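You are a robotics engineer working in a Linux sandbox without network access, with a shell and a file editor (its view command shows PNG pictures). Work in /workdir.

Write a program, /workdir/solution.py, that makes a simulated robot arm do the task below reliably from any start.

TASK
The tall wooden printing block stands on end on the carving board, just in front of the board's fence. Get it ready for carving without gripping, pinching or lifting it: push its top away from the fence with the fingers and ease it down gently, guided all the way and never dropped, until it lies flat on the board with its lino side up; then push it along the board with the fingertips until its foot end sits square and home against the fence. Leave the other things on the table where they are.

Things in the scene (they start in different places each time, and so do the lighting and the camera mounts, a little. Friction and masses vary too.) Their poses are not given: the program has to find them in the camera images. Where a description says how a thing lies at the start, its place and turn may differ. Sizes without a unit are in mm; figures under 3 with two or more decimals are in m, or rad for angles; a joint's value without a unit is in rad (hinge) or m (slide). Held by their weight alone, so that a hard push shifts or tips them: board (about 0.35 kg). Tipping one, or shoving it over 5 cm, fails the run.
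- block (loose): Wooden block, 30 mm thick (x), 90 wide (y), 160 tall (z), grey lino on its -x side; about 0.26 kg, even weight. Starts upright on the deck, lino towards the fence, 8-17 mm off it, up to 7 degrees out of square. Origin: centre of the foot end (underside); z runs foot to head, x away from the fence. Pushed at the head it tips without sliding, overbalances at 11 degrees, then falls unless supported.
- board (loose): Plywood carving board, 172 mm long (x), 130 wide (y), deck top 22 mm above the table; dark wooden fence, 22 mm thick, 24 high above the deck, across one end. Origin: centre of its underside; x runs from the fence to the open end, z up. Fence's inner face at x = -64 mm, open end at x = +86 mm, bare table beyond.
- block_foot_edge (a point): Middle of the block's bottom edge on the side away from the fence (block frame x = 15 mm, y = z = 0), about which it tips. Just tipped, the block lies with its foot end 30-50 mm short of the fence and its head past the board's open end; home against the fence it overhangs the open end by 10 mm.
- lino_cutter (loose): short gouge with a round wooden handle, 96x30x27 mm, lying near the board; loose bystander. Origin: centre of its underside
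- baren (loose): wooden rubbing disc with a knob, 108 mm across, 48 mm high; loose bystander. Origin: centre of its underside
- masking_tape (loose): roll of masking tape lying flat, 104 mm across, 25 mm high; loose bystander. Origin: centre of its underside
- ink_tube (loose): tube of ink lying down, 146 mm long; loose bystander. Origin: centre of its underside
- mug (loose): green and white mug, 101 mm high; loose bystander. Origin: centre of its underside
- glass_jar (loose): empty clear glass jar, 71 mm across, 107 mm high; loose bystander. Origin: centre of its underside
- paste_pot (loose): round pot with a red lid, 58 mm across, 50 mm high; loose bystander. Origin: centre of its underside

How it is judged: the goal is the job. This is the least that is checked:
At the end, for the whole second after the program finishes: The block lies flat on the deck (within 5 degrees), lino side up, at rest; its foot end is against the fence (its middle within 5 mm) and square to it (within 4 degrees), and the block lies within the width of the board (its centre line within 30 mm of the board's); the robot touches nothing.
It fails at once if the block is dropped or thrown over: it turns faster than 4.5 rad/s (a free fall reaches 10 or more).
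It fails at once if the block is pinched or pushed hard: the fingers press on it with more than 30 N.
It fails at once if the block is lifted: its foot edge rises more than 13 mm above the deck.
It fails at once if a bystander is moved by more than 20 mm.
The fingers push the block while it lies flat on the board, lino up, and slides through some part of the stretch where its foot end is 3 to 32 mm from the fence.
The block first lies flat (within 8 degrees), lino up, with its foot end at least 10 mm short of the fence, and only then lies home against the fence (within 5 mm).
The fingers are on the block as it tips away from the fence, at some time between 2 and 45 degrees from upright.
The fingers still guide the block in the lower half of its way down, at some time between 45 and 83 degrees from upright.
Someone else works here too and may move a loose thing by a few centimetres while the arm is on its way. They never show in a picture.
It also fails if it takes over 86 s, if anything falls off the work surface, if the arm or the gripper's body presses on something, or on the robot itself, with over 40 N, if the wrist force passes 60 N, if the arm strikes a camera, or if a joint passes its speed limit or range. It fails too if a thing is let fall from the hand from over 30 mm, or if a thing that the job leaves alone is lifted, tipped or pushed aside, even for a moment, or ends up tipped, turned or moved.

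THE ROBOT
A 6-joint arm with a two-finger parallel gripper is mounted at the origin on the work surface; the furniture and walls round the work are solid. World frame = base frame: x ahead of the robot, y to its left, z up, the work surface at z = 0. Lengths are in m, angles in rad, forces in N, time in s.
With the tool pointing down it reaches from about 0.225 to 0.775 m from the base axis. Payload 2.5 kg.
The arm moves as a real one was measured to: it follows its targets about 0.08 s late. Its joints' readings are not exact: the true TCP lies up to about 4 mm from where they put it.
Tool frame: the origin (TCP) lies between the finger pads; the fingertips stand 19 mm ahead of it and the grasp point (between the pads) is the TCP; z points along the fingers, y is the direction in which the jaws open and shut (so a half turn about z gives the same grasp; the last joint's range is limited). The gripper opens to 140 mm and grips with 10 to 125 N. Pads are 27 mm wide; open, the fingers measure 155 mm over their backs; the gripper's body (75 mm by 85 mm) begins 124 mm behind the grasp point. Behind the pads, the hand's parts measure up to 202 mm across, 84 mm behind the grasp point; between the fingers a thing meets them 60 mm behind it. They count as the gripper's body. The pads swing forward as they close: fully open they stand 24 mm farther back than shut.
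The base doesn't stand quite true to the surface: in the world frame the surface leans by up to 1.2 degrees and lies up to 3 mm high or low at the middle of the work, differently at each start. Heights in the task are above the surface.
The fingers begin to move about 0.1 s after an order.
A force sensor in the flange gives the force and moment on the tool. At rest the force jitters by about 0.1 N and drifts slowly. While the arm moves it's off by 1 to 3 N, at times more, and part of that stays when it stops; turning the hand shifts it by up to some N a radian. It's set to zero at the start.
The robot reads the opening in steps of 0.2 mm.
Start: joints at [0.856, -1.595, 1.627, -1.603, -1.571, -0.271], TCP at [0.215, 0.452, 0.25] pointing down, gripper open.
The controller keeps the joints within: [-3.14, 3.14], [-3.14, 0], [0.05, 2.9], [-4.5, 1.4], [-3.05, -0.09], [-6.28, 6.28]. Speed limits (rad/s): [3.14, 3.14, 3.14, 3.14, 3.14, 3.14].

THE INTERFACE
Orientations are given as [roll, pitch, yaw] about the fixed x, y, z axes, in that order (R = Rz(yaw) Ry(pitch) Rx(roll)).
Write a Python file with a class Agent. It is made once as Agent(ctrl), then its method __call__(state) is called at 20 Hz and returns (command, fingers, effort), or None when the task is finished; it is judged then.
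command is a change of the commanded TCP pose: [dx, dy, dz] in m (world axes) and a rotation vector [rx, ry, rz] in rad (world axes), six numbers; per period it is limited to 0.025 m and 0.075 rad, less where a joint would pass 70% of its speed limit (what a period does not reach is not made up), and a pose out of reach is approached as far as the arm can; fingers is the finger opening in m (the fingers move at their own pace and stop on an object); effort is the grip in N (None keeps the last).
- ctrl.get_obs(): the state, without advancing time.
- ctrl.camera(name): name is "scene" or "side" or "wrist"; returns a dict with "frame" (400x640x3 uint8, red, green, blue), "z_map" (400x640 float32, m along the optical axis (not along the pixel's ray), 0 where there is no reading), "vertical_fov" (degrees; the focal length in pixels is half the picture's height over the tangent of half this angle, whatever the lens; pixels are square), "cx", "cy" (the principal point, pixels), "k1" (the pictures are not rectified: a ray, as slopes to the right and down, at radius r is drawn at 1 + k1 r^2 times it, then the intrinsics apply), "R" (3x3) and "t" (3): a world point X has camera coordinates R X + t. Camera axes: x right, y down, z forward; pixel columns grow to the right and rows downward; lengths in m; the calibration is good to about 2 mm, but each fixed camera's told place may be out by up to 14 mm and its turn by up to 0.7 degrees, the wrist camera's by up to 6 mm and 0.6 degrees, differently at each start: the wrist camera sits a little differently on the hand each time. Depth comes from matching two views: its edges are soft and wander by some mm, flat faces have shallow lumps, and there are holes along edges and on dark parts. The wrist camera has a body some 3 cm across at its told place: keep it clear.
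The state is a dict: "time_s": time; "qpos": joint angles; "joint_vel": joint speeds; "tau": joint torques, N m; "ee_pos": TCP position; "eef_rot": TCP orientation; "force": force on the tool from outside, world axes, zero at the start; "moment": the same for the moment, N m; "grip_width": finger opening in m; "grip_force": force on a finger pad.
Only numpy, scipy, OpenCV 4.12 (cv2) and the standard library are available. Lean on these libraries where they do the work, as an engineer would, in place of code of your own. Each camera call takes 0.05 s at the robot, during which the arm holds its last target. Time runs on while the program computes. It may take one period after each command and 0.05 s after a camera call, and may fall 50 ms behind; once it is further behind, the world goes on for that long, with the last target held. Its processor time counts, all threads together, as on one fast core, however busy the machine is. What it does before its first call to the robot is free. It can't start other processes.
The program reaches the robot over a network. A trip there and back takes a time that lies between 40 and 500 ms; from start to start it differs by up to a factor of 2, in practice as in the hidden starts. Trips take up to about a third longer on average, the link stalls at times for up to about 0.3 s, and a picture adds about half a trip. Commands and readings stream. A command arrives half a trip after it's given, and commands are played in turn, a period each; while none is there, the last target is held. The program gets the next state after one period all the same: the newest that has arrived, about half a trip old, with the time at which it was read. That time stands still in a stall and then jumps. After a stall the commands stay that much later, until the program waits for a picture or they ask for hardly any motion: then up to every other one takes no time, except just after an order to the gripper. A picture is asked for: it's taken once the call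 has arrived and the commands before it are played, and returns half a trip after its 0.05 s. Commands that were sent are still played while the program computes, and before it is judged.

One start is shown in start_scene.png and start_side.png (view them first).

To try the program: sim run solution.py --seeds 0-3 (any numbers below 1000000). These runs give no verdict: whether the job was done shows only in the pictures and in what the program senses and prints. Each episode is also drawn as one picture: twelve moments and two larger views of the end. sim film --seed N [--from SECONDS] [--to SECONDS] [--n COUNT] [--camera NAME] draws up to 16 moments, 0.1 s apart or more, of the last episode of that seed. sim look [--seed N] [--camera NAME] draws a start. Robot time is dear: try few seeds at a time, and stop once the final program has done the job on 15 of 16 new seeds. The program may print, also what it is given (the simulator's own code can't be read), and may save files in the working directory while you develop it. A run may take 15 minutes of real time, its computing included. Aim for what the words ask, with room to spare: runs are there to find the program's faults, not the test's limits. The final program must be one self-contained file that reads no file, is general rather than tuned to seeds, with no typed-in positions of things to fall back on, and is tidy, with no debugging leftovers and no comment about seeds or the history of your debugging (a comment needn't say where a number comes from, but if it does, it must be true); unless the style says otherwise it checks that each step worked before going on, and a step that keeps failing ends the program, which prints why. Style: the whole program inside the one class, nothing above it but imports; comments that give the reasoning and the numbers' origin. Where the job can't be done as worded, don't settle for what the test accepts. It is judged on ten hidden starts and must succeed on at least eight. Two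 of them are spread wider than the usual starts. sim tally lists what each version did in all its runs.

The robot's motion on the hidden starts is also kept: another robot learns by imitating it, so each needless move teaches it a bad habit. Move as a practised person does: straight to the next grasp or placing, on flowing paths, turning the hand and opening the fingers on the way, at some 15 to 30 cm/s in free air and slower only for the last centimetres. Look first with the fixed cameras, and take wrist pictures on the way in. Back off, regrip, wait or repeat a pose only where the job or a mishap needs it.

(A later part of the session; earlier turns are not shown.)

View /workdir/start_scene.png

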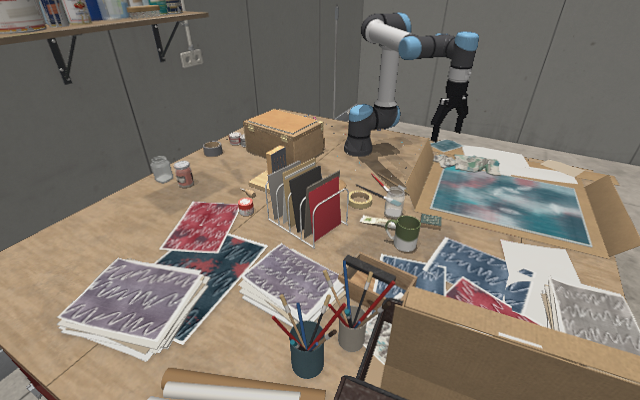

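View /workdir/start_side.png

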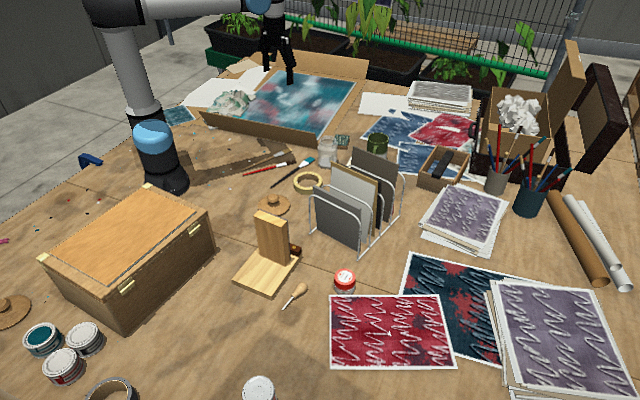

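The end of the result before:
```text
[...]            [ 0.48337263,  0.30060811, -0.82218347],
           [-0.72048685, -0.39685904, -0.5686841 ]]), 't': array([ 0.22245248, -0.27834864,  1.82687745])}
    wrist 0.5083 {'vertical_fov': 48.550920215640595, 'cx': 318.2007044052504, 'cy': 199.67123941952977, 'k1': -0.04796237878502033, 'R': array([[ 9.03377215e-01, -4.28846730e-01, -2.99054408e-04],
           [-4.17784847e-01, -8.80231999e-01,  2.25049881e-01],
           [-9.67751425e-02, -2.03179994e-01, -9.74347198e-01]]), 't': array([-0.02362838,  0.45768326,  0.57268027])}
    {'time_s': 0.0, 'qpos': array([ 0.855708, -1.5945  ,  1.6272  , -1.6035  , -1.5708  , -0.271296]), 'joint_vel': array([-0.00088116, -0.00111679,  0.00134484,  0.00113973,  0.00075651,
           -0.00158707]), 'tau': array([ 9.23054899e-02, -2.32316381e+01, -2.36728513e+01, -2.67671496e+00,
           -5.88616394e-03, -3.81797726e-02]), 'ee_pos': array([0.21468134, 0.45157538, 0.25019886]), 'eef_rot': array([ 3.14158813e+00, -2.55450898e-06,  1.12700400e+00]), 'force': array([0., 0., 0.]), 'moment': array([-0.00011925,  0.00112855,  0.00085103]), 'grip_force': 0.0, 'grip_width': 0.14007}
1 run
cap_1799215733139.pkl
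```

```bash
cd /workdir; cat > u.py <<'E'
import numpy as np, cv2, pickle, glob
from scipy.spatial.transform import Rotation as Ro
def rays(c):
    f=200/np.tan(np.radians(c['vertical_fov'])/2)
    u,v=np.meshgrid(np.arange(640.),np.arange(400.))
    xd=(u-c['cx'])/f; yd=(v-c['cy'])/f; x,y=xd,yd
    for _ in range(5):
        k=1+c['k1']*(x*x+y*y); x,y=xd/k,yd/k
    return np.dstack([x,y,np.ones_like(x)])
def cloud(c):
    P=rays(c)*c['z_map'][...,None]
    return (P-c['t'])@c['R']
def proj(c,X):
    f=200/np.tan(np.radians(c['vertical_fov'])/2)
    p=np.atleast_2d(X)@c['R'].T+c['t']; s=p[:,:2]/p[:,2:]
    s=s*(1+c['k1']*(s**2).sum(1,keepdims=True))
    return s*f+[c['cx'],c['cy']]
def col(a,lo,hi,m=None):
    im=cv2.applyColorMap(np.clip((a-lo)/(hi-lo)*255,0,255).astype(np.uint8),cv2.COLORMAP_TURBO)
    if m is not None: im[~m]=0
    return im
E
python3 -c "
from u import *
d=pickle.load(open(glob.glob('data/cap*')[0],'rb'))
rows=[]
for n in('side','scene','wrist'):
    c=d[n];P=cloud(c);print(n,-c['R'].T@c['t'])
    rows.append(np.hstack([c['frame'][...,::-1],col(P[...,2],-.02,.3 if n=='wrist' else .2,c['z_map']>0)]))
cv2.imwrite('m.png',np.vstack(rows))
c=d['wrist'];Rt=Ro.from_euler('xyz',d['st']['eef_rot']).as_matrix()
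print(Rt.T@(-c['R'].T@c['t']-d['st']['ee_pos']),Rt.T@c['R'].T)
H=np.full((600,600),-1.)
for n in('side','scene'):
    c=d[n];P=cloud(c)[c['z_map']>0]
    i=((0.9-P[:,0])/.002).astype(int);j=((0.6-P[:,1])/.002).astype(int)
    k=(i>=0)&(i<600)&(j>=0)&(j<600)
    np.maximum.at(H,(i[k],j[k]),P[k,2])
cv2.imwrite('m2.png',cv2.resize(col(H,-.02,.25,H>-1),None,fx=1.6,fy=1.6,interpolation=0))
"
```

View /workdir/m.png

View /workdir/m2.png

```text
side [ 0.96898527 -0.84469505  0.91616605]
scene [1.5614     0.61576284 0.80455605]
wrist [0.26797969 0.50909168 0.45498079]
[ 0.07482978  0.02344063 -0.20478163] [[ 5.76536301e-04 -9.74346466e-01 -2.25052510e-01]
 [ 9.99999788e-01  6.30067431e-04 -1.66040346e-04]
 [ 3.03579081e-04 -2.25052367e-01  9.74346622e-01]]
```

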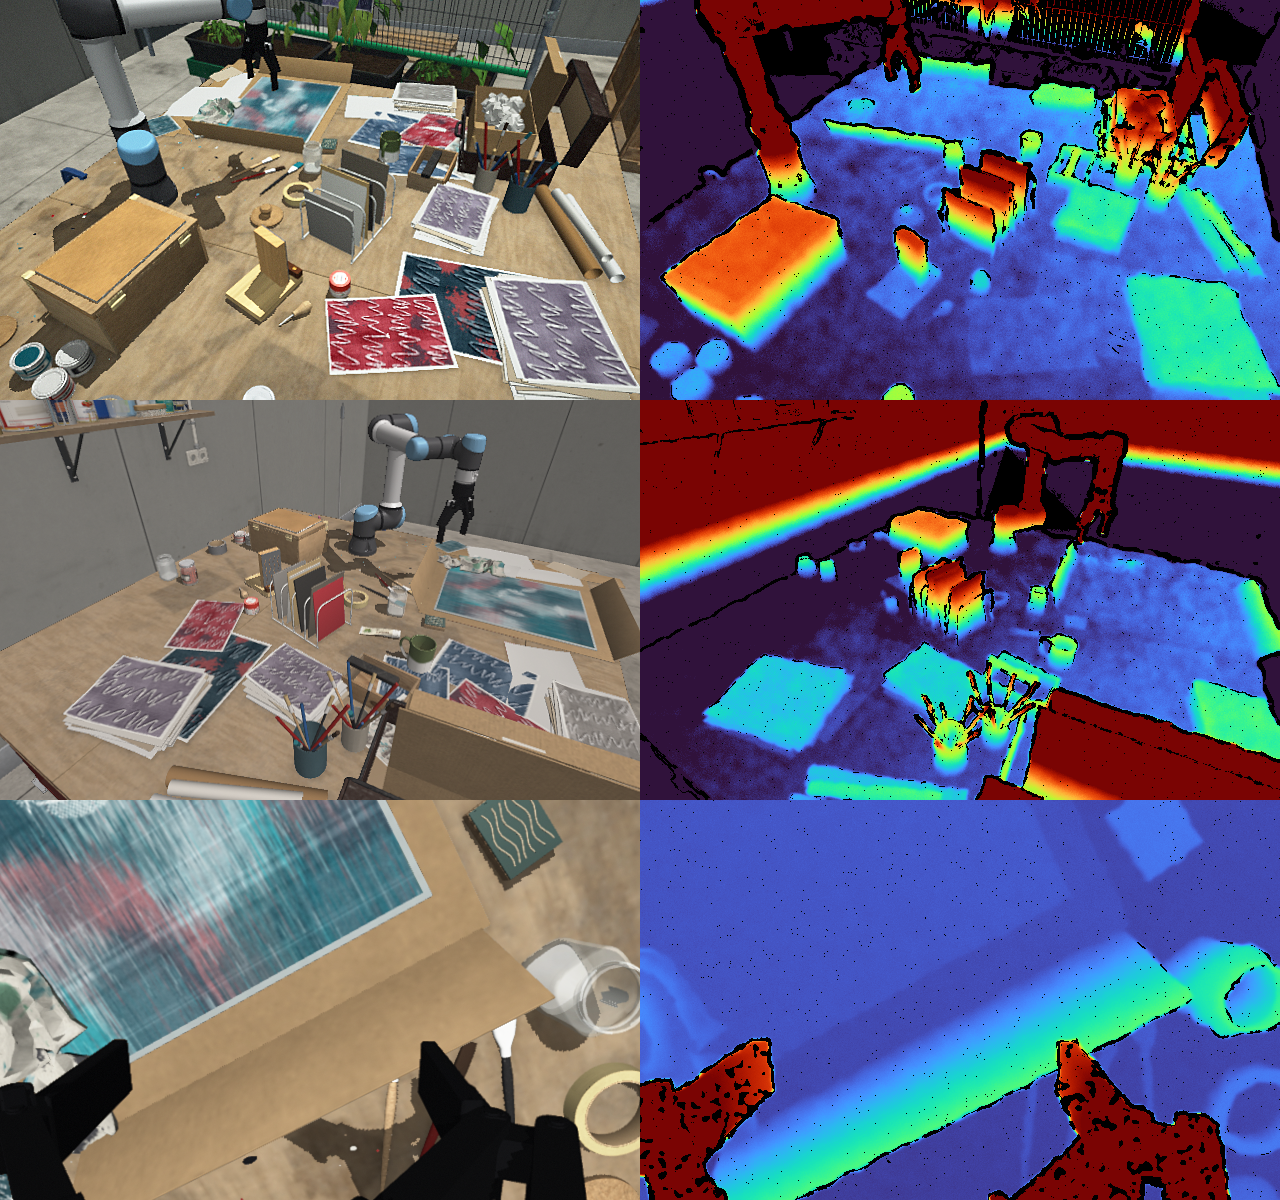

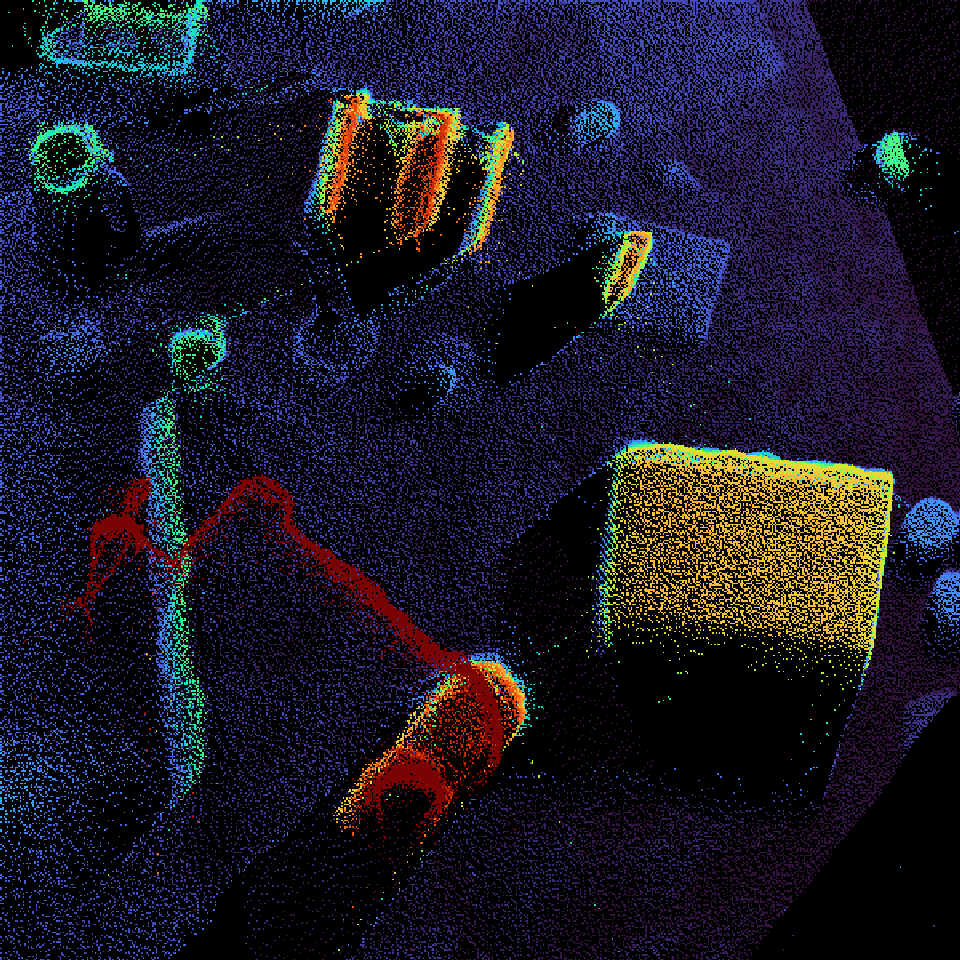

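```bash
cd /workdir; cat > cap2.py <<'E'
import numpy as np, pickle, time, cv2
from scipy.spatial.transform import Rotation as Ro, Slerp
from scipy import ndimage as ni
def cloud(c):
    f=200/np.tan(np.radians(c['vertical_fov'])/2)
    u,v=np.meshgrid(np.arange(640.),np.arange(400.))
    xd=(u-c['cx'])/f; yd=(v-c['cy'])/f; x,y=xd,yd
    for _ in range(3):
        k=1+c['k1']*(x*x+y*y); x,y=xd/k,yd/k
    P=np.dstack([x,y,np.ones_like(x)])*c['z_map'][...,None]
    return ((P-c['t'])@c['R'])[c['z_map']>0]
def find(c):
    P=cloud(c); r=np.hypot(P[:,0],P[:,1]); P=P[(r>.2)&(r<.95)]
    A=np.c_[P[:,:2],np.ones(len(P))]; w=np.zeros(3)
    for tol in(.03,.015,.008,.005,.005):
        k=abs(P[:,2]-A@w)<tol; w=np.linalg.lstsq(A[k][::10],P[k,2][::10],rcond=None)[0]
    h=P[:,2]-A@w
    T=P[h>.09]; ht=h[h>.09]; ij=((T[:,:2]+1)/.006).astype(int)
    G=np.zeros((340,340),int); np.add.at(G,(ij[:,0],ij[:,1]),1)
    L,n=ni.label(G>=2,np.ones((3,3))); l=L[ij[:,0],ij[:,1]]; best=None
    for i in range(1,n+1):
        k=l==i
        if k.sum()<100: continue
        q=T[k,:2]; m=q.mean(0); e,V=np.linalg.eigh(np.cov(q.T)); top=np.percentile(ht[k],95)
        for s in(1,-1):
            a=V[:,0]*s; d=(P[:,:2]-m)@np.c_[a,V[:,1]]
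            kk=(d[:,0]>.025)&(d[:,0]<.09)&(abs(d[:,1])<.04)
            sc=(abs(h[kk]-.022)<.008).sum()
            print(i,k.sum(),m.round(3),np.sqrt(e*12).round(3),round(top,3),sc,kk.sum())
            if abs(top-.182)<.015 and e[1]*12<.13**2 and(best is None or sc>best[0]): best=(sc,m-a*.008,np.arctan2(a[1],a[0]))
    return best
class Agent:
    def __init__(s,ctrl): s.c=ctrl; s.g=s.run(); s.log=[]; s.pics=[]
    def __call__(s,st):
        s.st=st; s.log.append(st); return next(s.g,None)
    def move(s,p,R,w,T):
        p0,R0=s.p.copy(),s.R; n=int(T*20); rv=(R*R0.inv()).as_rotvec()
        for i in range(1,n+1):
            u=i/n; u=u*u*(3-2*u); pn=p0+(p-p0)*u; Rn=Ro.from_rotvec(rv*u)*R0
            c=np.r_[pn-s.p,(Rn*s.R.inv()).as_rotvec()]; s.p,s.R=pn,Rn
            yield c,w,20
    def pic(s,n,w):
        for _ in range(6): yield np.zeros(6),w,20
        c=s.c.camera(n); c['st']=s.c.get_obs(); c['p']=s.p; c['Rt']=s.R.as_matrix(); c['w']=w; s.pics.append(c)
        print(n,c['st']['time_s'],c['st']['ee_pos']-s.p,c['st']['grip_width'],c['st']['force'])
    def run(s):
        s.p=s.st['ee_pos'].copy(); s.R=Ro.from_euler('xyz',s.st['eef_rot'])
        yield from s.pic('side',.14)
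        sc,m,yaw=find(s.pics[0]); print(m,np.degrees(yaw))
        R=Ro.from_euler('xyz',[np.pi,0,yaw+np.pi/2]); a=np.array([np.cos(yaw),np.sin(yaw),0]); b=np.array([-a[1],a[0],0])
        H=np.r_[m,.27]
        yield from s.move(H,R,.14,3.2)
        yield from s.pic('wrist',.14)
        for w in(.09,.045,0.):
            yield from s.move(H-[0,0,.025],R,w,.8)
            yield from s.pic('wrist',w)
        R2=Ro.from_rotvec(b*np.radians(45))*R
        yield from s.move(H+a*.12,R2,.07,1.2)
        yield from s.move(H+a*.17-[0,0,.2],R2,.07,1.2)
        yield from s.pic('wrist',.07)
        yield from s.pic('side',.07)
        pickle.dump((s.pics,s.log),open('data/hov_%d.pkl'%int(time.time()*1000),'wb'))
E
python3 -c "
from cap2 import *
import glob
print(find(pickle.load(open(glob.glob('data/cap*')[0],'rb'))['side']))"
```

```text
5 12204 [ 0.245 -0.375] [0.239 0.336] 0.177 0 620
5 12204 [ 0.245 -0.375] [0.239 0.336] 0.177 124 2262
25 925 [0.236 0.445] [0.046 0.15 ] 0.528 44 475
25 925 [0.236 0.445] [0.046 0.15 ] 0.528 12 70
26 1462 [0.217 0.199] [0.032 0.217] 0.602 0 252
26 1462 [0.217 0.199] [0.032 0.217] 0.602 0 211
44 838 [ 0.576 -0.196] [0.028 0.097] 0.182 569 569
44 838 [ 0.576 -0.196] [0.028 0.097] 0.182 74 269
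49 1132 [ 0.671 -0.019] [0.015 0.158] 0.184 0 465
49 1132 [ 0.671 -0.019] [0.015 0.158] 0.184 0 770
51 1646 [0.699 0.051] [0.038 0.161] 0.224 81 1266
51 1646 [0.699 0.051] [0.038 0.161] 0.224 0 42
55 940 [0.725 0.161] [0.026 0.155] 0.209 0 44
55 940 [0.725 0.161] [0.026 0.155] 0.209 3 24
60 302 [ 0.706 -0.518] [0.028 0.047] 0.106 0 0
60 302 [ 0.706 -0.518] [0.028 0.047] 0.106 26 491
(np.int64(569), array([ 0.57869477, -0.18819996]), np.float64(-1.9279689564908273))
```

```bash
cd /workdir; sim run cap2.py --seeds 1-2 | grep -v '^    [0-9]'; ls data pics; python3 -c "
from u import *
pics,log=pickle.load(open(sorted(glob.glob('data/hov*'))[0],'rb'))
rows=[]
for c in pics[1:6]:
    P=cloud(c)
    rows.append(np.hstack([c['frame'][...,::-1],col(P[...,2],-.02,.2,c['z_map']>0)]))
cv2.imwrite('m.png',np.vstack(rows))"
```

View /workdir/m.png

```text
seed 1: ran (12.42 s, 0.05 s of it while the program computed)
  peaks (forces smoothed over 0.04 s; joint_speed as a share of its limit): {'wrist_N': 1.35, 'joint_speed': 0.39}
  printed:
    side 0.4083 [-5.41888916e-06  2.57620861e-06  0.00000000e+00] 0.14007 [-0.00876754  0.01090981  0.08072432]
    [ 0.52058585 -0.07763615] -72.35602965723156
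    wrist 4.1167 [-1.41190118e-06  2.42219686e-06 -2.19555741e-06] 0.14007 [-4.56130016  0.23197006 -0.54523276]
    wrist 5.35 [-2.19872171e-06  2.75993126e-06 -1.68740544e-06] 0.08993 [-4.05471392 -0.84033538  0.31797381]
    wrist 6.5917 [-2.00268935e-06  2.67578644e-06  3.01175480e-06] 0.04508 [-4.08154217 -0.86101957  0.46743302]
    wrist 7.825 [-2.19872171e-06  2.75993126e-06 -1.68740544e-06] 0.0 [-4.01894783 -0.64602687  0.68730177]
    wrist 10.6583 [-3.50290237e-06  3.02862226e-06 -7.41619046e-06] 0.06992 [-3.53480141 -1.81251201 -4.06004772]
    side 11.0917 [-2.91793977e-07  5.03146799e-06 -6.48085519e-06] 0.06992 [-3.48648161 -2.2140272  -4.3698046 ]
seed 2: ran (12.67 s, 0.06 s of it while the program computed)
  peaks (forces smoothed over 0.04 s; joint_speed as a share of its limit): {'wrist_N': 2.98, 'joint_speed': 0.28}
  printed:
    side 0.5583 [0. 0. 0.] 0.14007 [ 0.12421359 -0.25334737 -0.03856535]
    [ 0.57977915 -0.18819807] -110.69437675964758
    wrist 4.2667 [ 5.41757629e-06 -3.19535575e-06 -8.14036016e-06] 0.14007 [-2.34436529 -1.12798198  0.33833772]
    wrist 5.5083 [ 1.24690407e-06 -7.20706824e-07 -7.99338146e-06] 0.08993 [-3.10646866 -1.22821907  0.65289932]
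    wrist 6.775 [ 3.75335106e-06 -2.20789547e-06  3.42401436e-07] 0.04508 [-3.12057142 -1.06049642  0.52417142]
    wrist 8.0417 [ 3.75335106e-06 -2.20789547e-06  3.42401436e-07] 0.0 [-2.879123   -1.06147362  0.70474506]
    wrist 10.9 [-5.22895023e-06  1.18755013e-06 -2.04649662e-05] 0.06992 [-1.88241183 -0.93228889 -1.38255074]
    side 11.3417 [ 2.02627121e-06  1.39512719e-06 -1.66414542e-06] 0.06992 [-2.05810386 -1.01270502 -1.71542821]
seed 1 drawn, picture: /workdir/pics/film_3_1.png
seed 2 drawn, picture: /workdir/pics/film_3_2.png
2 run
data:
cap_1799215733139.pkl
hov_1799215839226.pkl
hov_1799215843296.pkl

pics:
film_3_1.png
film_3_2.png
look_1.png
look_2.png
look_3.png
look_4.png
look_5.png
look_6.png
look_7.png
look_8.png
```

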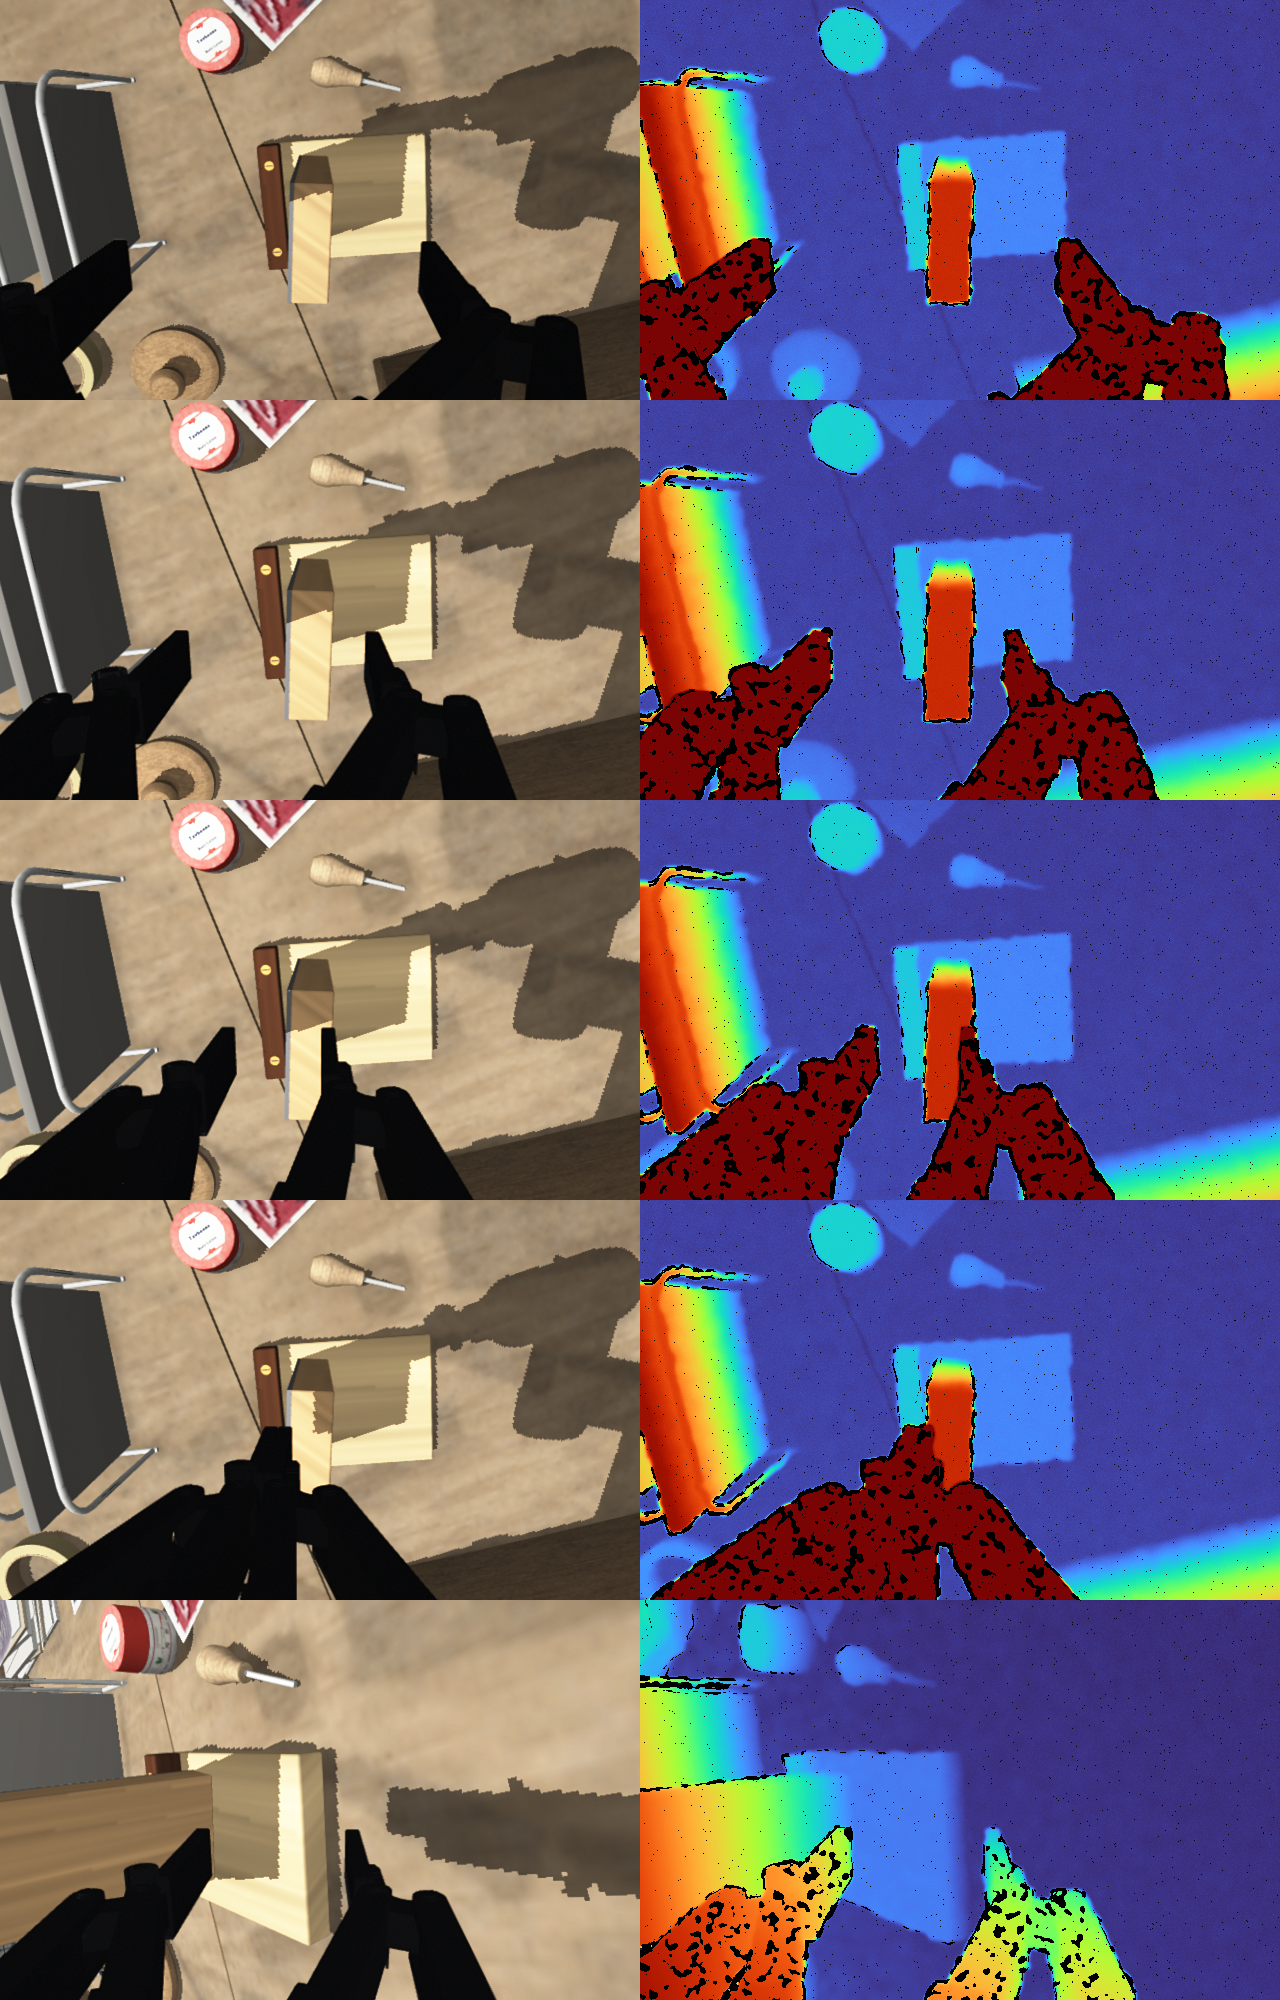

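```bash
cd /workdir; python3 -c "
from u import *
rows=[];r2=[]
for fn in sorted(glob.glob('data/hov*')):
  pics,log=pickle.load(open(fn,'rb'))
  ims=[]
  for c in pics[1:6]:
    P=(cloud(c)-c['p'])@c['Rt']
    m=(c['z_map']>0)&(c['frame'].max(2)<25)&(P[...,2]<.03)
    q=P[m]; im=np.full((400,800,3),255,np.uint8)
    j=(400+q[:,1]*4000).astype(int);i=(280+q[:,2]*4000).astype(int);k=(i>=0)&(i<400)&(j>=0)&(j<800)
    im[i[k],j[k]]=col(q[k,0][:,None],-.02,.02)[:,0]
    for z in range(-60,30,10): cv2.line(im,(0,280+z*4),(800,280+z*4),(0,0,0) if z==0 else(200,200,200))
    for y in range(-90,100,10): cv2.line(im,(400+y*4,0),(400+y*4,400),(0,0,0) if y==0 else(200,200,200))
    ims.append(im)
    print(c['w'],c['Rt'].T@(-c['R'].T@c['t']-c['p']),c['vertical_fov'],c['cx'],c['cy'],c['k1'])
  rows.append(np.vstack(ims[:4]))
  f=pics[1]['frame'][...,::-1]
  g=(255*(f/255.)**.5).astype(np.uint8)
  r2.append(np.hstack([cv2.resize(g[220:320,70:170],None,fx=7,fy=7,interpolation=0),cv2.resize(g[220:320,390:490],None,fx=7,fy=7,interpolation=0)]))
cv2.imwrite('m.png',np.hstack(rows));cv2.imwrite('m2.png',np.vstack(r2))"
```

View /workdir/m.png

View /workdir/m2.png

View /workdir/pics/film_3_2.png

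```text
0.14 [ 0.07483937  0.02344431 -0.2047702 ] 48.550920215640595 318.2007044052504 199.67123941952977 -0.04796237878502033
0.09 [ 0.07483665  0.02343751 -0.20475169] 48.550920215640595 318.2007044052504 199.67123941952977 -0.04796237878502033
0.045 [ 0.07483353  0.02343677 -0.2047806 ] 48.550920215640595 318.2007044052504 199.67123941952977 -0.04796237878502033
0.0 [ 0.07483351  0.02343678 -0.20478056] 48.550920215640595 318.2007044052504 199.67123941952977 -0.04796237878502033
0.07 [ 0.07482154  0.02351401 -0.20472663] 48.550920215640595 318.2007044052504 199.67123941952977 -0.04796237878502033
0.14 [ 0.07482485  0.02344194 -0.20477751] 48.550920215640595 318.2007044052504 199.67123941952977 -0.04796237878502033
0.09 [ 0.07482462  0.02343395 -0.20478234] 48.550920215640595 318.2007044052504 199.67123941952977 -0.04796237878502033
0.045 [ 0.07482426  0.02343372 -0.20478386] 48.550920215640595 318.2007044052504 199.67123941952977 -0.04796237878502033
0.0 [ 0.07482426  0.0234338  -0.20478401] 48.550920215640595 318.2007044052504 199.67123941952977 -0.04796237878502033
0.07 [ 0.07482224  0.02345096 -0.20477118] 48.550920215640595 318.2007044052504 199.67123941952977 -0.04796237878502033
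```

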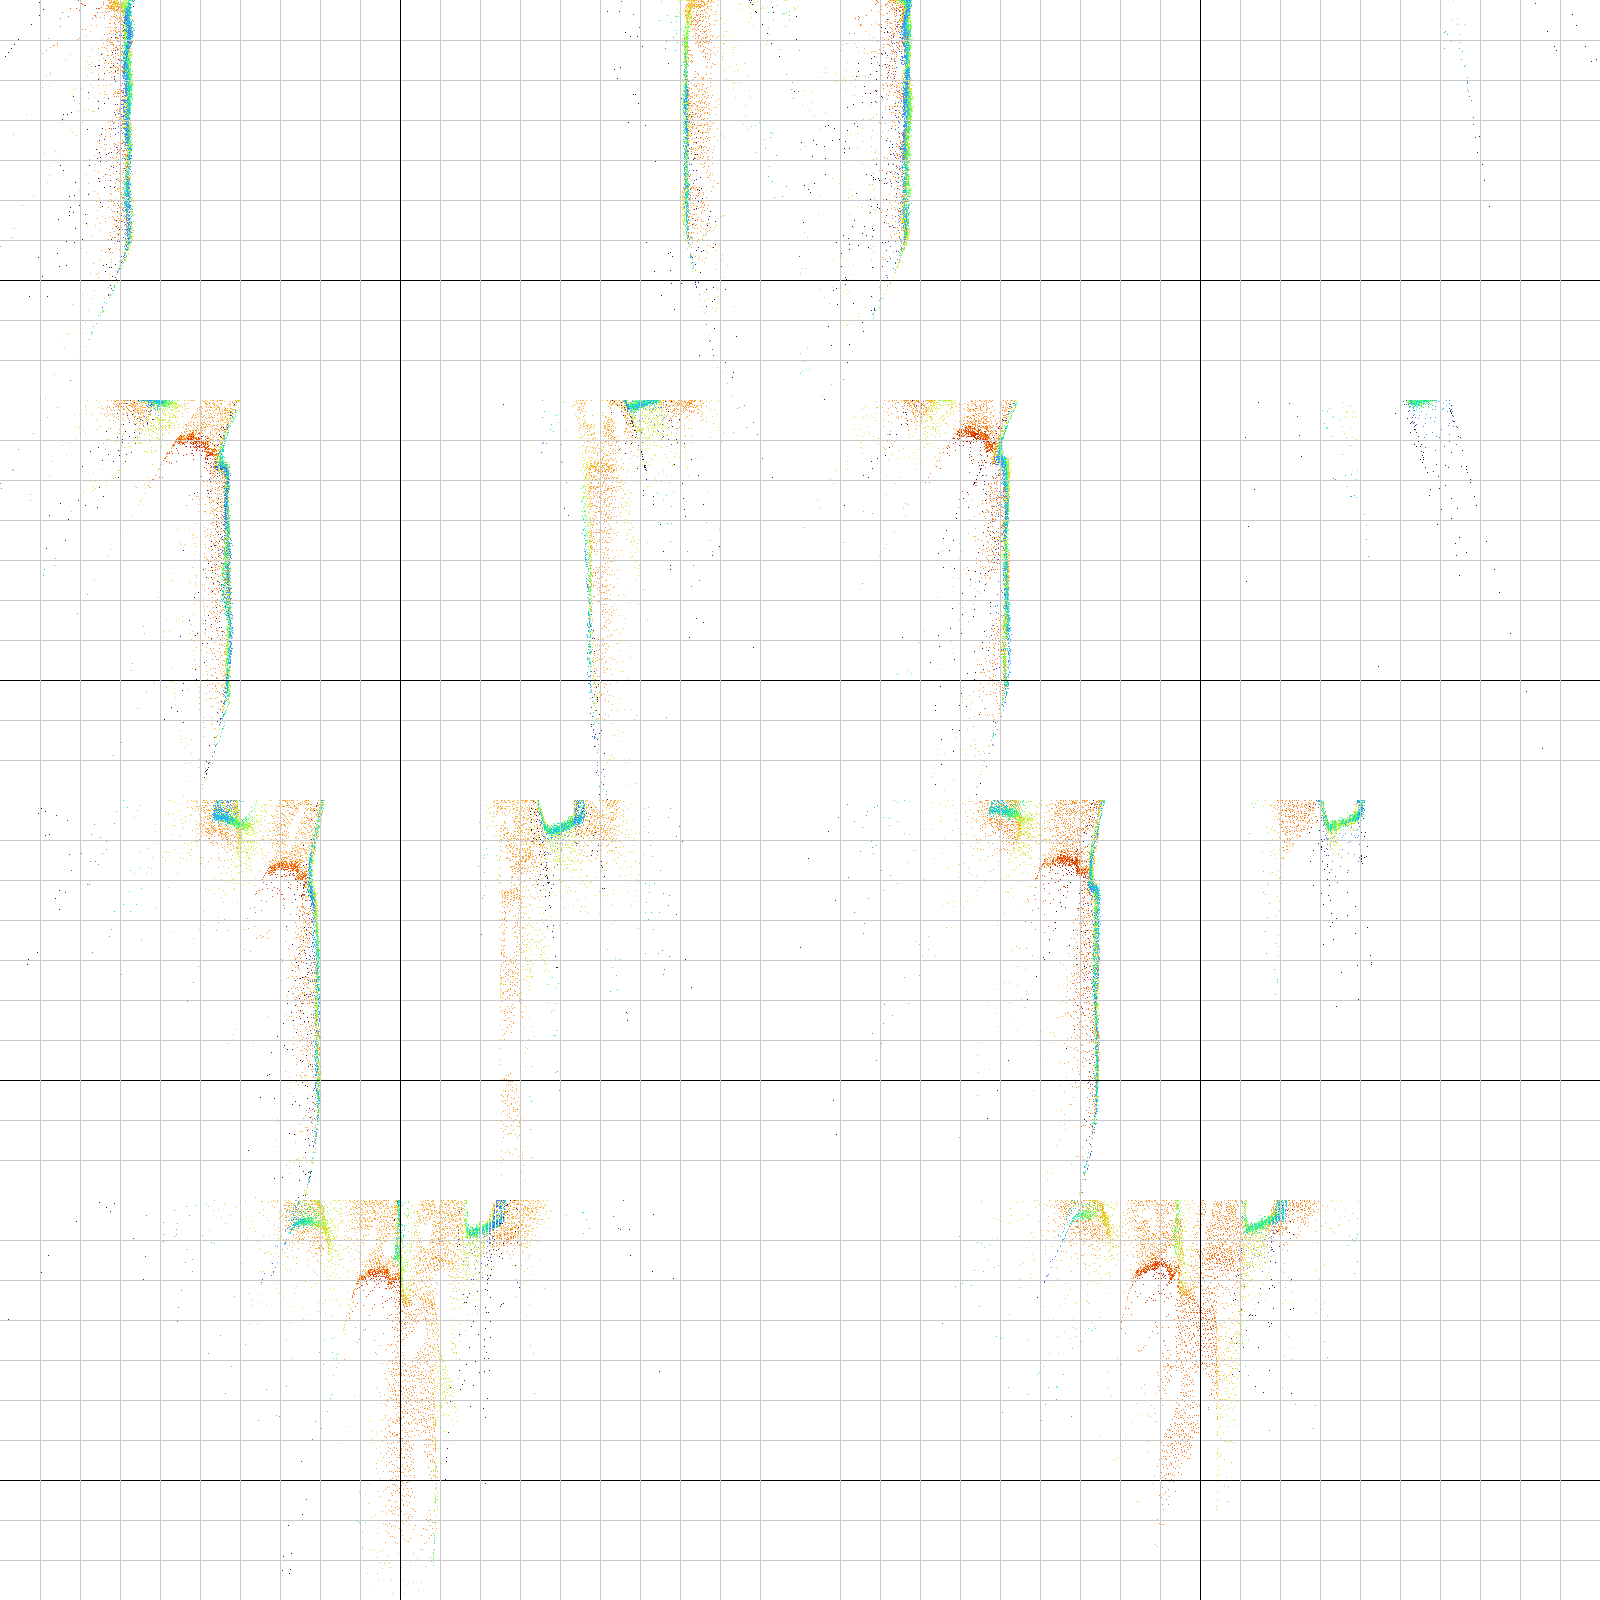

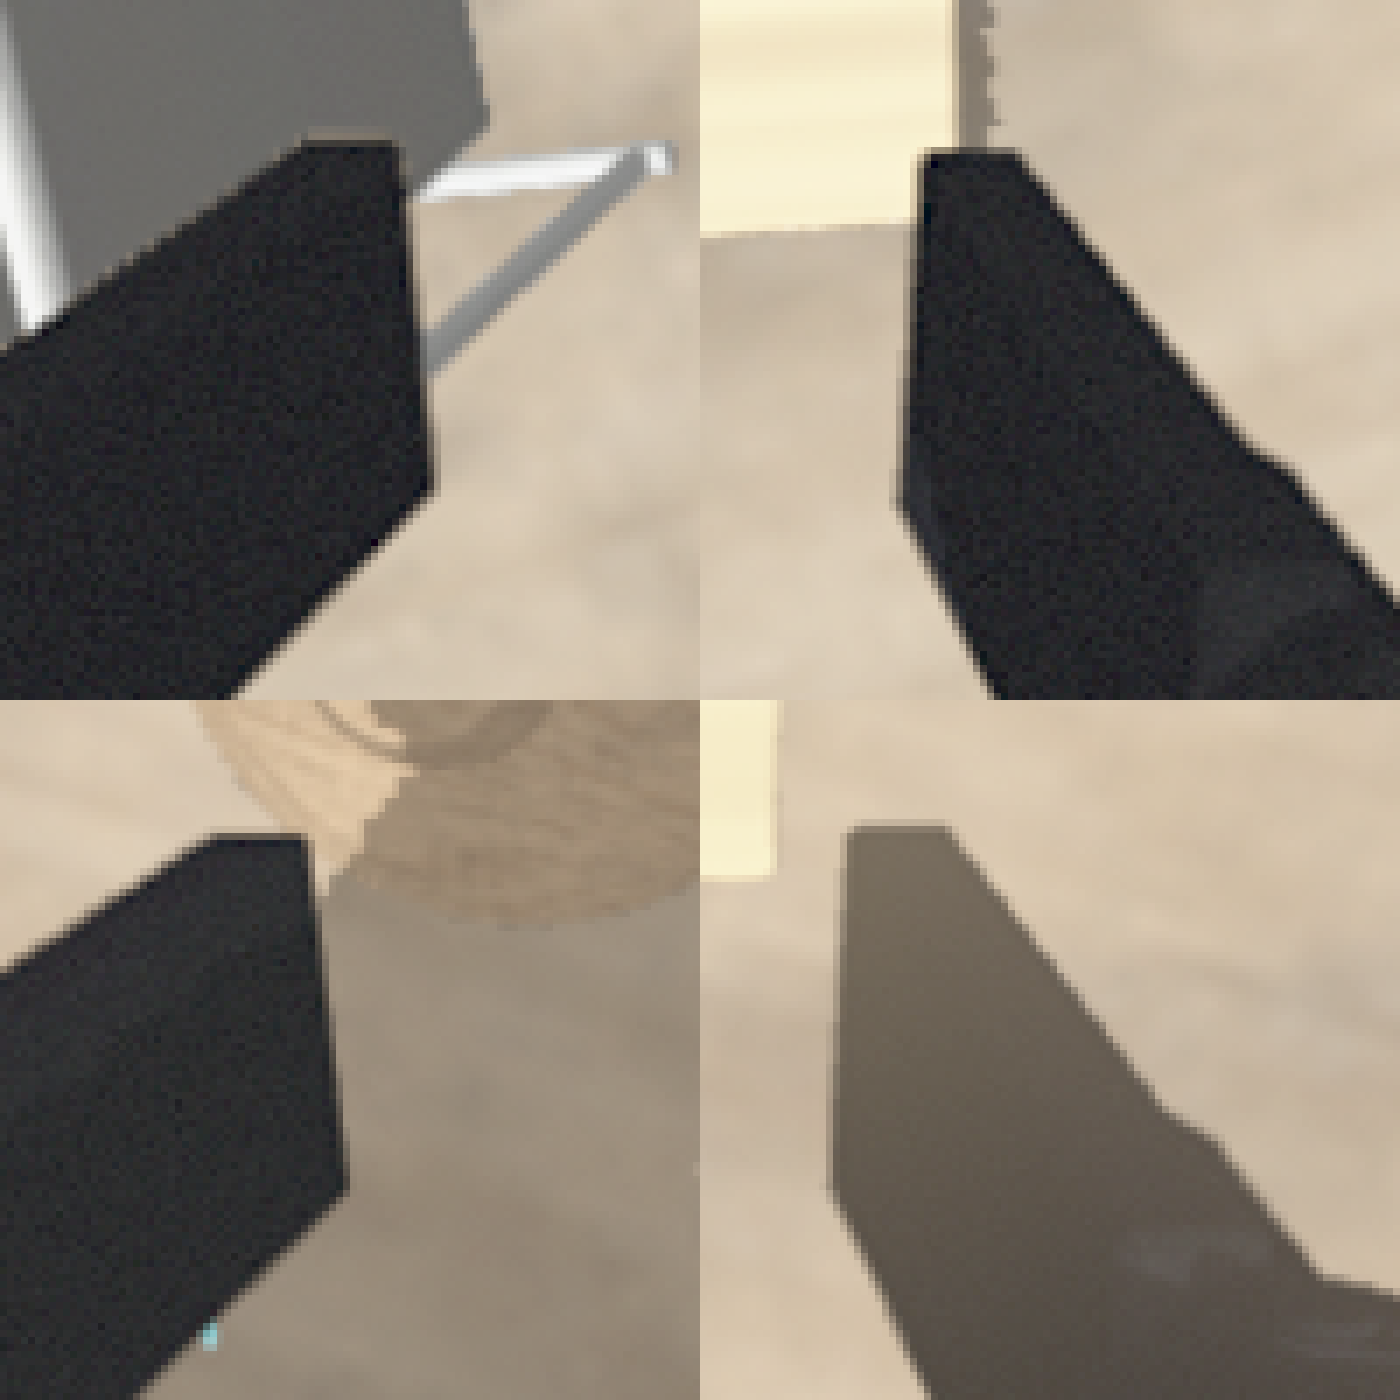

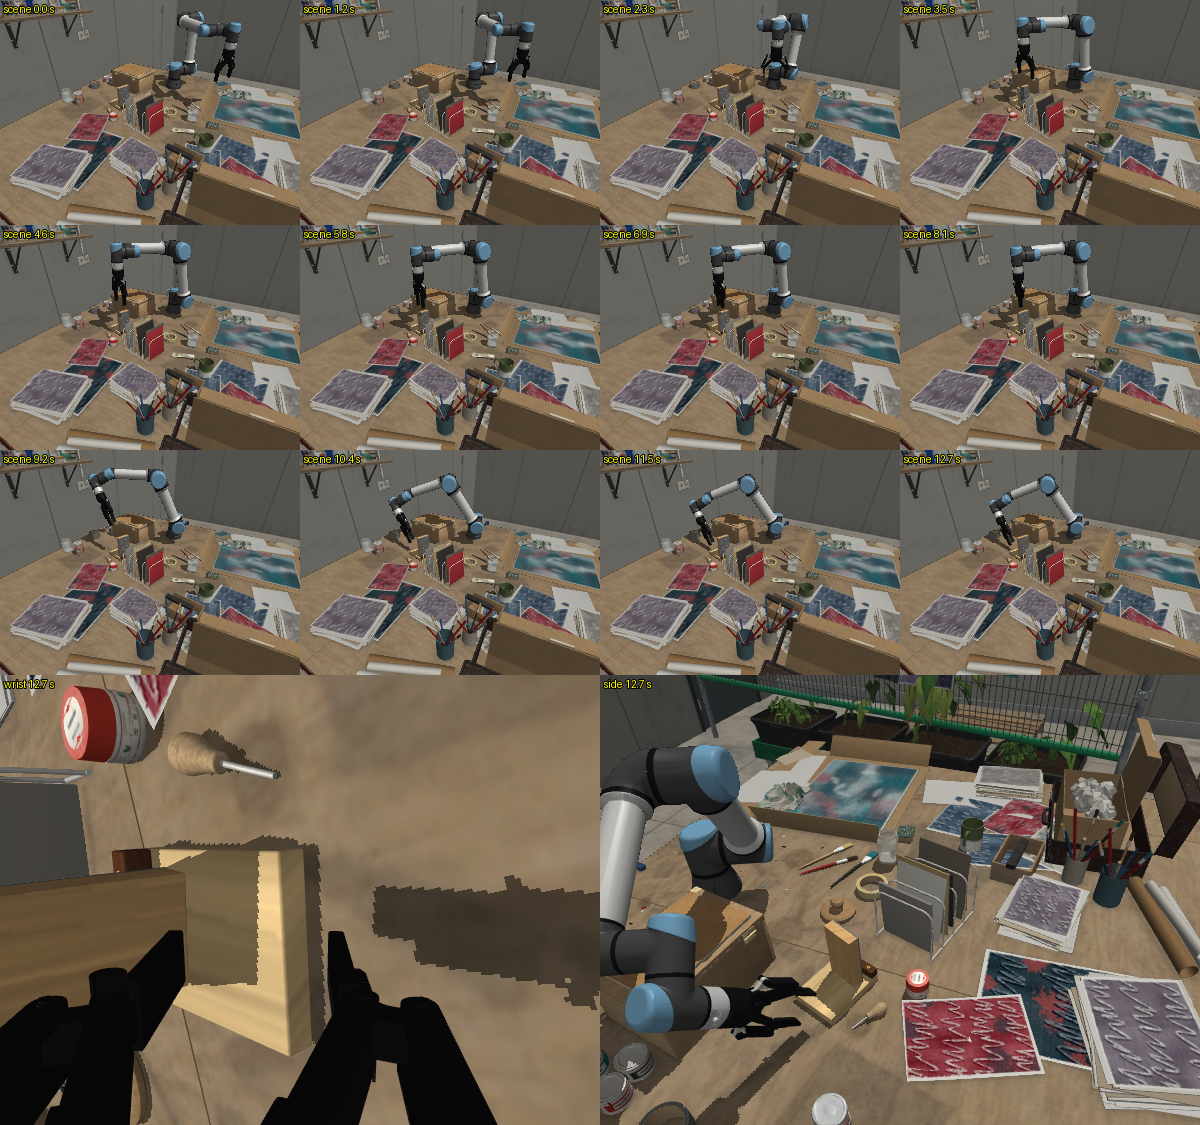

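```bash
cd /workdir; cat > cal.py <<'E'
from u import *
from scipy.optimize import least_squares
from scipy import ndimage as ni
def tipz(w): 
    return .019-.1*(np.cos(-.049)-np.sqrt(1-(np.sin(-.049)+w/.2)**2))
def outline(w,tip,th=.0075,hw=.0135):
    A=[];B=[]
    for s in(-1,1):
        i,o=s*w/2,s*(w/2+th)
        ch=np.array([[hw,o,tip-.03],[hw,o,tip],[hw,i,tip],[-hw,i,tip],[-hw,i,tip-.03]])
        for a,b in zip(ch,ch[1:]):
            for u in np.linspace(.2,.8,8): A.append(a+(b-a)*u);B.append(s*(b-a)/np.linalg.norm(b-a)*1e-3)
    return np.array(A),np.array(B)
def cam(c,x):
    R=c['R']@c['Rt']; pos=c['Rt'].T@(-c['R'].T@c['t']-c['p'])
    R=Ro.from_rotvec(x[3:6]).as_matrix()@R
    return dict(c,R=R,t=-R@(pos+x[:3]))
def calib(c,x=None,free=False,sr=.005):
    w=c['st']['grip_width']; A,B=outline(w,tipz(w))
    g=cv2.GaussianBlur(c['frame'].astype(np.float32).mean(2),(0,0),.7)
    samp=lambda p:ni.map_coordinates(g,[p[...,1],p[...,0]],order=1,mode='nearest')
    k=cam(c,np.zeros(6) if x is None else x);p=proj(k,A);t=proj(k,A+B)-p;t/=np.linalg.norm(t,axis=1,keepdims=True);n=np.c_[-t[:,1],t[:,0]]
    sh=np.zeros(2)
    if x is None:
        x=np.zeros(6)
        S=np.mgrid[-20:21:2,-20:21:2].reshape(2,-1).T
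        q=p+S[:,None]; sc=np.clip(np.log((samp(q+4*n)+10)/(samp(q-4*n)+10)),-.5,.5).mean(1); sh=S[sc.argmax()]; print(' coarse',sh,sc.max())
    p=p+sh
    for r in(7,3,2):
        o=np.arange(-r,r+.01,.25); q=p[:,None]+o[:,None]*n[:,None]
        hi,lo=samp(q+.75*n[:,None]),samp(q-.75*n[:,None])
        d=(hi-lo)/((lo+20) if r>2 else 1)
        e=p+o[d.argmax(1)][:,None]*n
        def res(y):
            AA=outline(w,tipz(w),.0075+y[6],.0135+y[7])[0] if free else A
            return np.r_[((proj(cam(c,y),AA)-e)*n).sum(1)/.5,y[:3]/.003,y[3:6]/sr]
        s=least_squares(res,np.r_[x[:6],0,0] if free else x[:6],loss='soft_l1',x_scale=.001);x=s.x;p=proj(cam(c,x),A)
    print(w,(x[:3]*1e3).round(2),np.degrees(x[3:6]).round(2),x[6:]*1e3,'med',np.median(abs(s.fun[:64]))*.5,(s.fun[:64].reshape(8,8).mean(1)*.5).round(2))
    return x[:6]
def plane(P):
    A=np.c_[P[:,:2]-P[:,:2].mean(0),np.ones(len(P))]; A=np.c_[P[:,:2],np.ones(len(P))];w=np.zeros(3)
    for tol in(.02,.012,.006,.003,.002):
        k=abs(P[:,2]-A@w)<tol; w=np.linalg.lstsq(A[k],P[k,2],rcond=None)[0]
    return w,np.std(P[k,2]-A[k]@w)
if __name__=='__main__':
  for fn in sorted(glob.glob('data/hov*')):
    pics,log=pickle.load(open(fn,'rb'))
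    x=calib(pics[1]); calib(pics[1],x,True); x1=calib(pics[1],x,False,1e-5)
    for i in(2,3,5): calib(pics[i],x); calib(pics[i],x1,False,1e-5)
    for xx in(np.zeros(6),x,x1):
      for c in(pics[1],pics[2],pics[5]):
        P=(cloud(cam(c,xx))@c['Rt'].T+c['p'])[c['z_map']>0]; e=pics[5]['p']
        P=P[np.linalg.norm(P[:,:2]-(e[:2]+pics[1]['p'][:2])/2,axis=1)<.18]
        w,sd=plane(P); h=P[:,2]-np.c_[P[:,:2],np.ones(len(P))]@w
        print('  plane',np.degrees(w[:2]).round(2),'z@land %.2f sd %.2f'%(1e3*(w@[e[0],e[1],1]),sd*1e3),'deck %.2f top %.2f'%(1e3*np.median(h[abs(h-.022)<.003]),1e3*np.median(h[abs(h-.182)<.005])))
      print()
    print([(round(s['time_s'],2),round(s['grip_width']*1e3)) for s in log[76:125]])
E
python3 cal.py
```

```text
 coarse [ 2 10] 0.5
0.14007 [ 5.19 -1.24 -0.39] [0.09 0.19 0.1 ] [] med 0.3829208707533848 [ 0.68 -0.03  0.02  1.89  1.17 -0.09  0.13  0.89]
0.14007 [ 3.73 -0.01 -0.38] [-0.12  0.48  0.08] [-0.25521652 -0.61426556] med 0.07824744782676907 [ 0.02  0.07 -0.07  0.1  -0.01 -0.08  0.14 -0.15]
0.14007 [ 4.89 -1.94 -0.63] [-0.  0.  0.] [] med 0.27689784511518195 [ 0.41 -0.31 -0.05  1.93  1.33  0.22  0.19  0.69]
0.08993 [ 5.08 -1.22  0.34] [0.12 0.22 0.28] [] med 0.5505815287285268 [ 1.28 -0.15  0.13  1.24  0.97 -0.06  0.28  0.68]
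0.08993 [ 4.68 -1.93 -0.2 ] [0. 0. 0.] [] med 0.6445192999714439 [ 0.86 -0.64  0.08  1.69  0.98  0.3   0.4   0.5 ]
0.04508 [ 4.94 -0.75 -0.48] [0.01 0.33 0.16] [] med 0.3294450221493307 [ 0.74 -0.06  0.16  1.23  0.37 -0.05  0.34  0.32]
0.04508 [ 4.89 -1.97 -0.86] [0. 0. 0.] [] med 0.41298455479765334 [ 0.68 -0.14  0.13  1.39  0.4   0.05  0.42  0.26]
0.06992 [ 4.93 -1.35  0.16] [0.07 0.22 0.32] [] med 0.3514390563679321 [ 1.17 -0.14  0.15  1.35  0.6  -0.03  0.28  0.47]
0.06992 [ 4.69 -2.01 -0.25] [0. 0. 0.] [] med 0.5181679906291625 [ 0.86 -0.68  0.1   1.74  0.64  0.29  0.42  0.33]
  plane [-0.28  0.32] z@land -6.16 sd 0.86 deck 22.42 top 181.91
  plane [-0.29  0.32] z@land -6.20 sd 0.85 deck 22.35 top 181.92
  plane [-0.48  0.64] z@land -9.73 sd 0.69 deck 22.24 top 181.10

  plane [-0.29  0.55] z@land -6.18 sd 0.86 deck 22.42 top 181.91
  plane [-0.29  0.55] z@land -6.22 sd 0.85 deck 22.36 top 181.92
  plane [-0.42  0.84] z@land -7.91 sd 0.69 deck 22.25 top 181.09

  plane [-0.28  0.32] z@land -5.50 sd 0.86 deck 22.42 top 181.90
  plane [-0.29  0.32] z@land -5.54 sd 0.85 deck 22.36 top 181.92
  plane [-0.48  0.63] z@land -7.87 sd 0.69 deck 22.25 top 181.10

[(4.11, 140), (4.32, 140), (4.36, 140), (4.42, 140), (4.47, 136), (4.51, 126), (4.58, 109), (4.62, 99), (4.66, 91), (4.72, 90), (4.73, 90), (4.73, 90), (4.73, 90), (4.92, 90), (4.97, 90), (5.02, 90), (5.07, 90), (5.12, 90), (5.17, 90), (5.22, 90), (5.26, 90), (5.32, 90), (5.37, 90), (5.56, 90), (5.61, 90), (5.67, 90), (5.71, 84), (5.76, 72), (5.81, 59), (5.86, 47), (5.91, 45), (5.96, 45), (6.01, 45), (6.06, 45), (6.11, 45), (6.17, 45), (6.21, 45), (6.27, 45), (6.3, 45), (6.36, 45), (6.42, 45), (6.46, 45), (6.51, 45), (6.57, 45), (6.61, 45), (6.83, 45), (6.88, 45), (6.93, 45), (6.97, 41)]
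 coarse [-8  6] 0.5
0.14007 [3.21 3.31 1.27] [ 0.06 -0.07 -0.33] [] med 0.47065676576950505 [ 0.71 -0.02  0.03  1.68  0.94 -0.1   0.1   1.  ]
0.14007 [1.96 3.64 1.21] [-0.13  0.01 -0.36] [-0.49022818 -0.51046413] med 0.0674082453297944 [ 0.05  0.03 -0.01  0.05 -0.02 -0.05  0.06 -0.08]
0.14007 [3.17 3.33 1.46] [-0. -0. -0.] [] med 0.8696930984056818 [ 1.22  0.7   0.09  1.22  0.43 -1.29 -0.06  1.47]
0.08993 [3.14 3.49 2.03] [ 0.07  0.01 -0.22] [] med 0.3702301594116719 [ 1.1  -0.1   0.12  1.14  0.73 -0.09  0.24  0.56]
0.08993 [3.   3.36 2.07] [ 0. -0. -0.] [] med 0.5774473352328191 [ 1.32  0.23  0.17  0.81  0.58 -0.7   0.13  0.81]
0.04508 [ 4.64 -0.36 -3.6 ] [-0.04 -1.08  0.4 ] [] med 0.46481204027943973 [ 0.54  0.32 -0.1   0.48 -0.96 -0.34  0.12 -1.35]
0.04508 [ 4.36  4.23 -2.65] [ 0. -0.  0.] [] med 0.40227259020752604 [ 0.8   0.01 -0.    0.49 -1.44 -0.08 -0.   -1.3 ]
0.06992 [2.9 2.7 2.1] [ 0.02 -0.19 -0.27] [] med 0.20654949283287294 [ 1.27 -0.05  0.13  1.37  0.1  -0.07  0.1   0.31]
0.06992 [2.86 3.31 2.49] [ 0. -0. -0.] [] med 0.49896357410758746 [ 1.54  0.26  0.18  1.02  0.23 -0.52  0.04  0.54]
  plane [-1.52 -0.27] z@land -1.10 sd 0.86 deck 22.44 top 182.61
  plane [-1.52 -0.26] z@land -1.05 sd 0.84 deck 22.41 top 182.66
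  plane [-1.35 -0.03] z@land 2.42 sd 0.68 deck 22.35 top 180.86

  plane [-1.54 -0.41] z@land -1.88 sd 0.86 deck 22.44 top 182.62
  plane [-1.54 -0.4 ] z@land -1.82 sd 0.84 deck 22.42 top 182.67
  plane [-1.55 -0.24] z@land -0.79 sd 0.67 deck 22.36 top 180.86

  plane [-1.52 -0.27] z@land -2.47 sd 0.86 deck 22.44 top 182.61
  plane [-1.52 -0.26] z@land -2.41 sd 0.84 deck 22.42 top 182.67
  plane [-1.35 -0.03] z@land -0.89 sd 0.67 deck 22.36 top 180.86

[(3.96, 140), (4.17, 140), (4.22, 140), (4.26, 140), (4.31, 132), (4.37, 118), (4.42, 105), (4.46, 95), (4.52, 90), (4.57, 90), (4.62, 90), (4.67, 90), (4.71, 90), (4.77, 90), (4.82, 90), (4.88, 90), (4.92, 90), (4.97, 90), (5.02, 90), (5.06, 90), (5.12, 90), (5.17, 90), (5.22, 90), (5.4, 90), (5.45, 90), (5.5, 90), (5.55, 80), (5.6, 68), (5.65, 55), (5.7, 46), (5.75, 45), (5.8, 45), (5.85, 45), (5.9, 45), (5.95, 45), (6.0, 45), (6.05, 45), (6.1, 45), (6.15, 45), (6.2, 45), (6.25, 45), (6.3, 45), (6.35, 45), (6.4, 45), (6.45, 45), (6.64, 45), (6.68, 45), (6.74, 45), (6.79, 35)]
```

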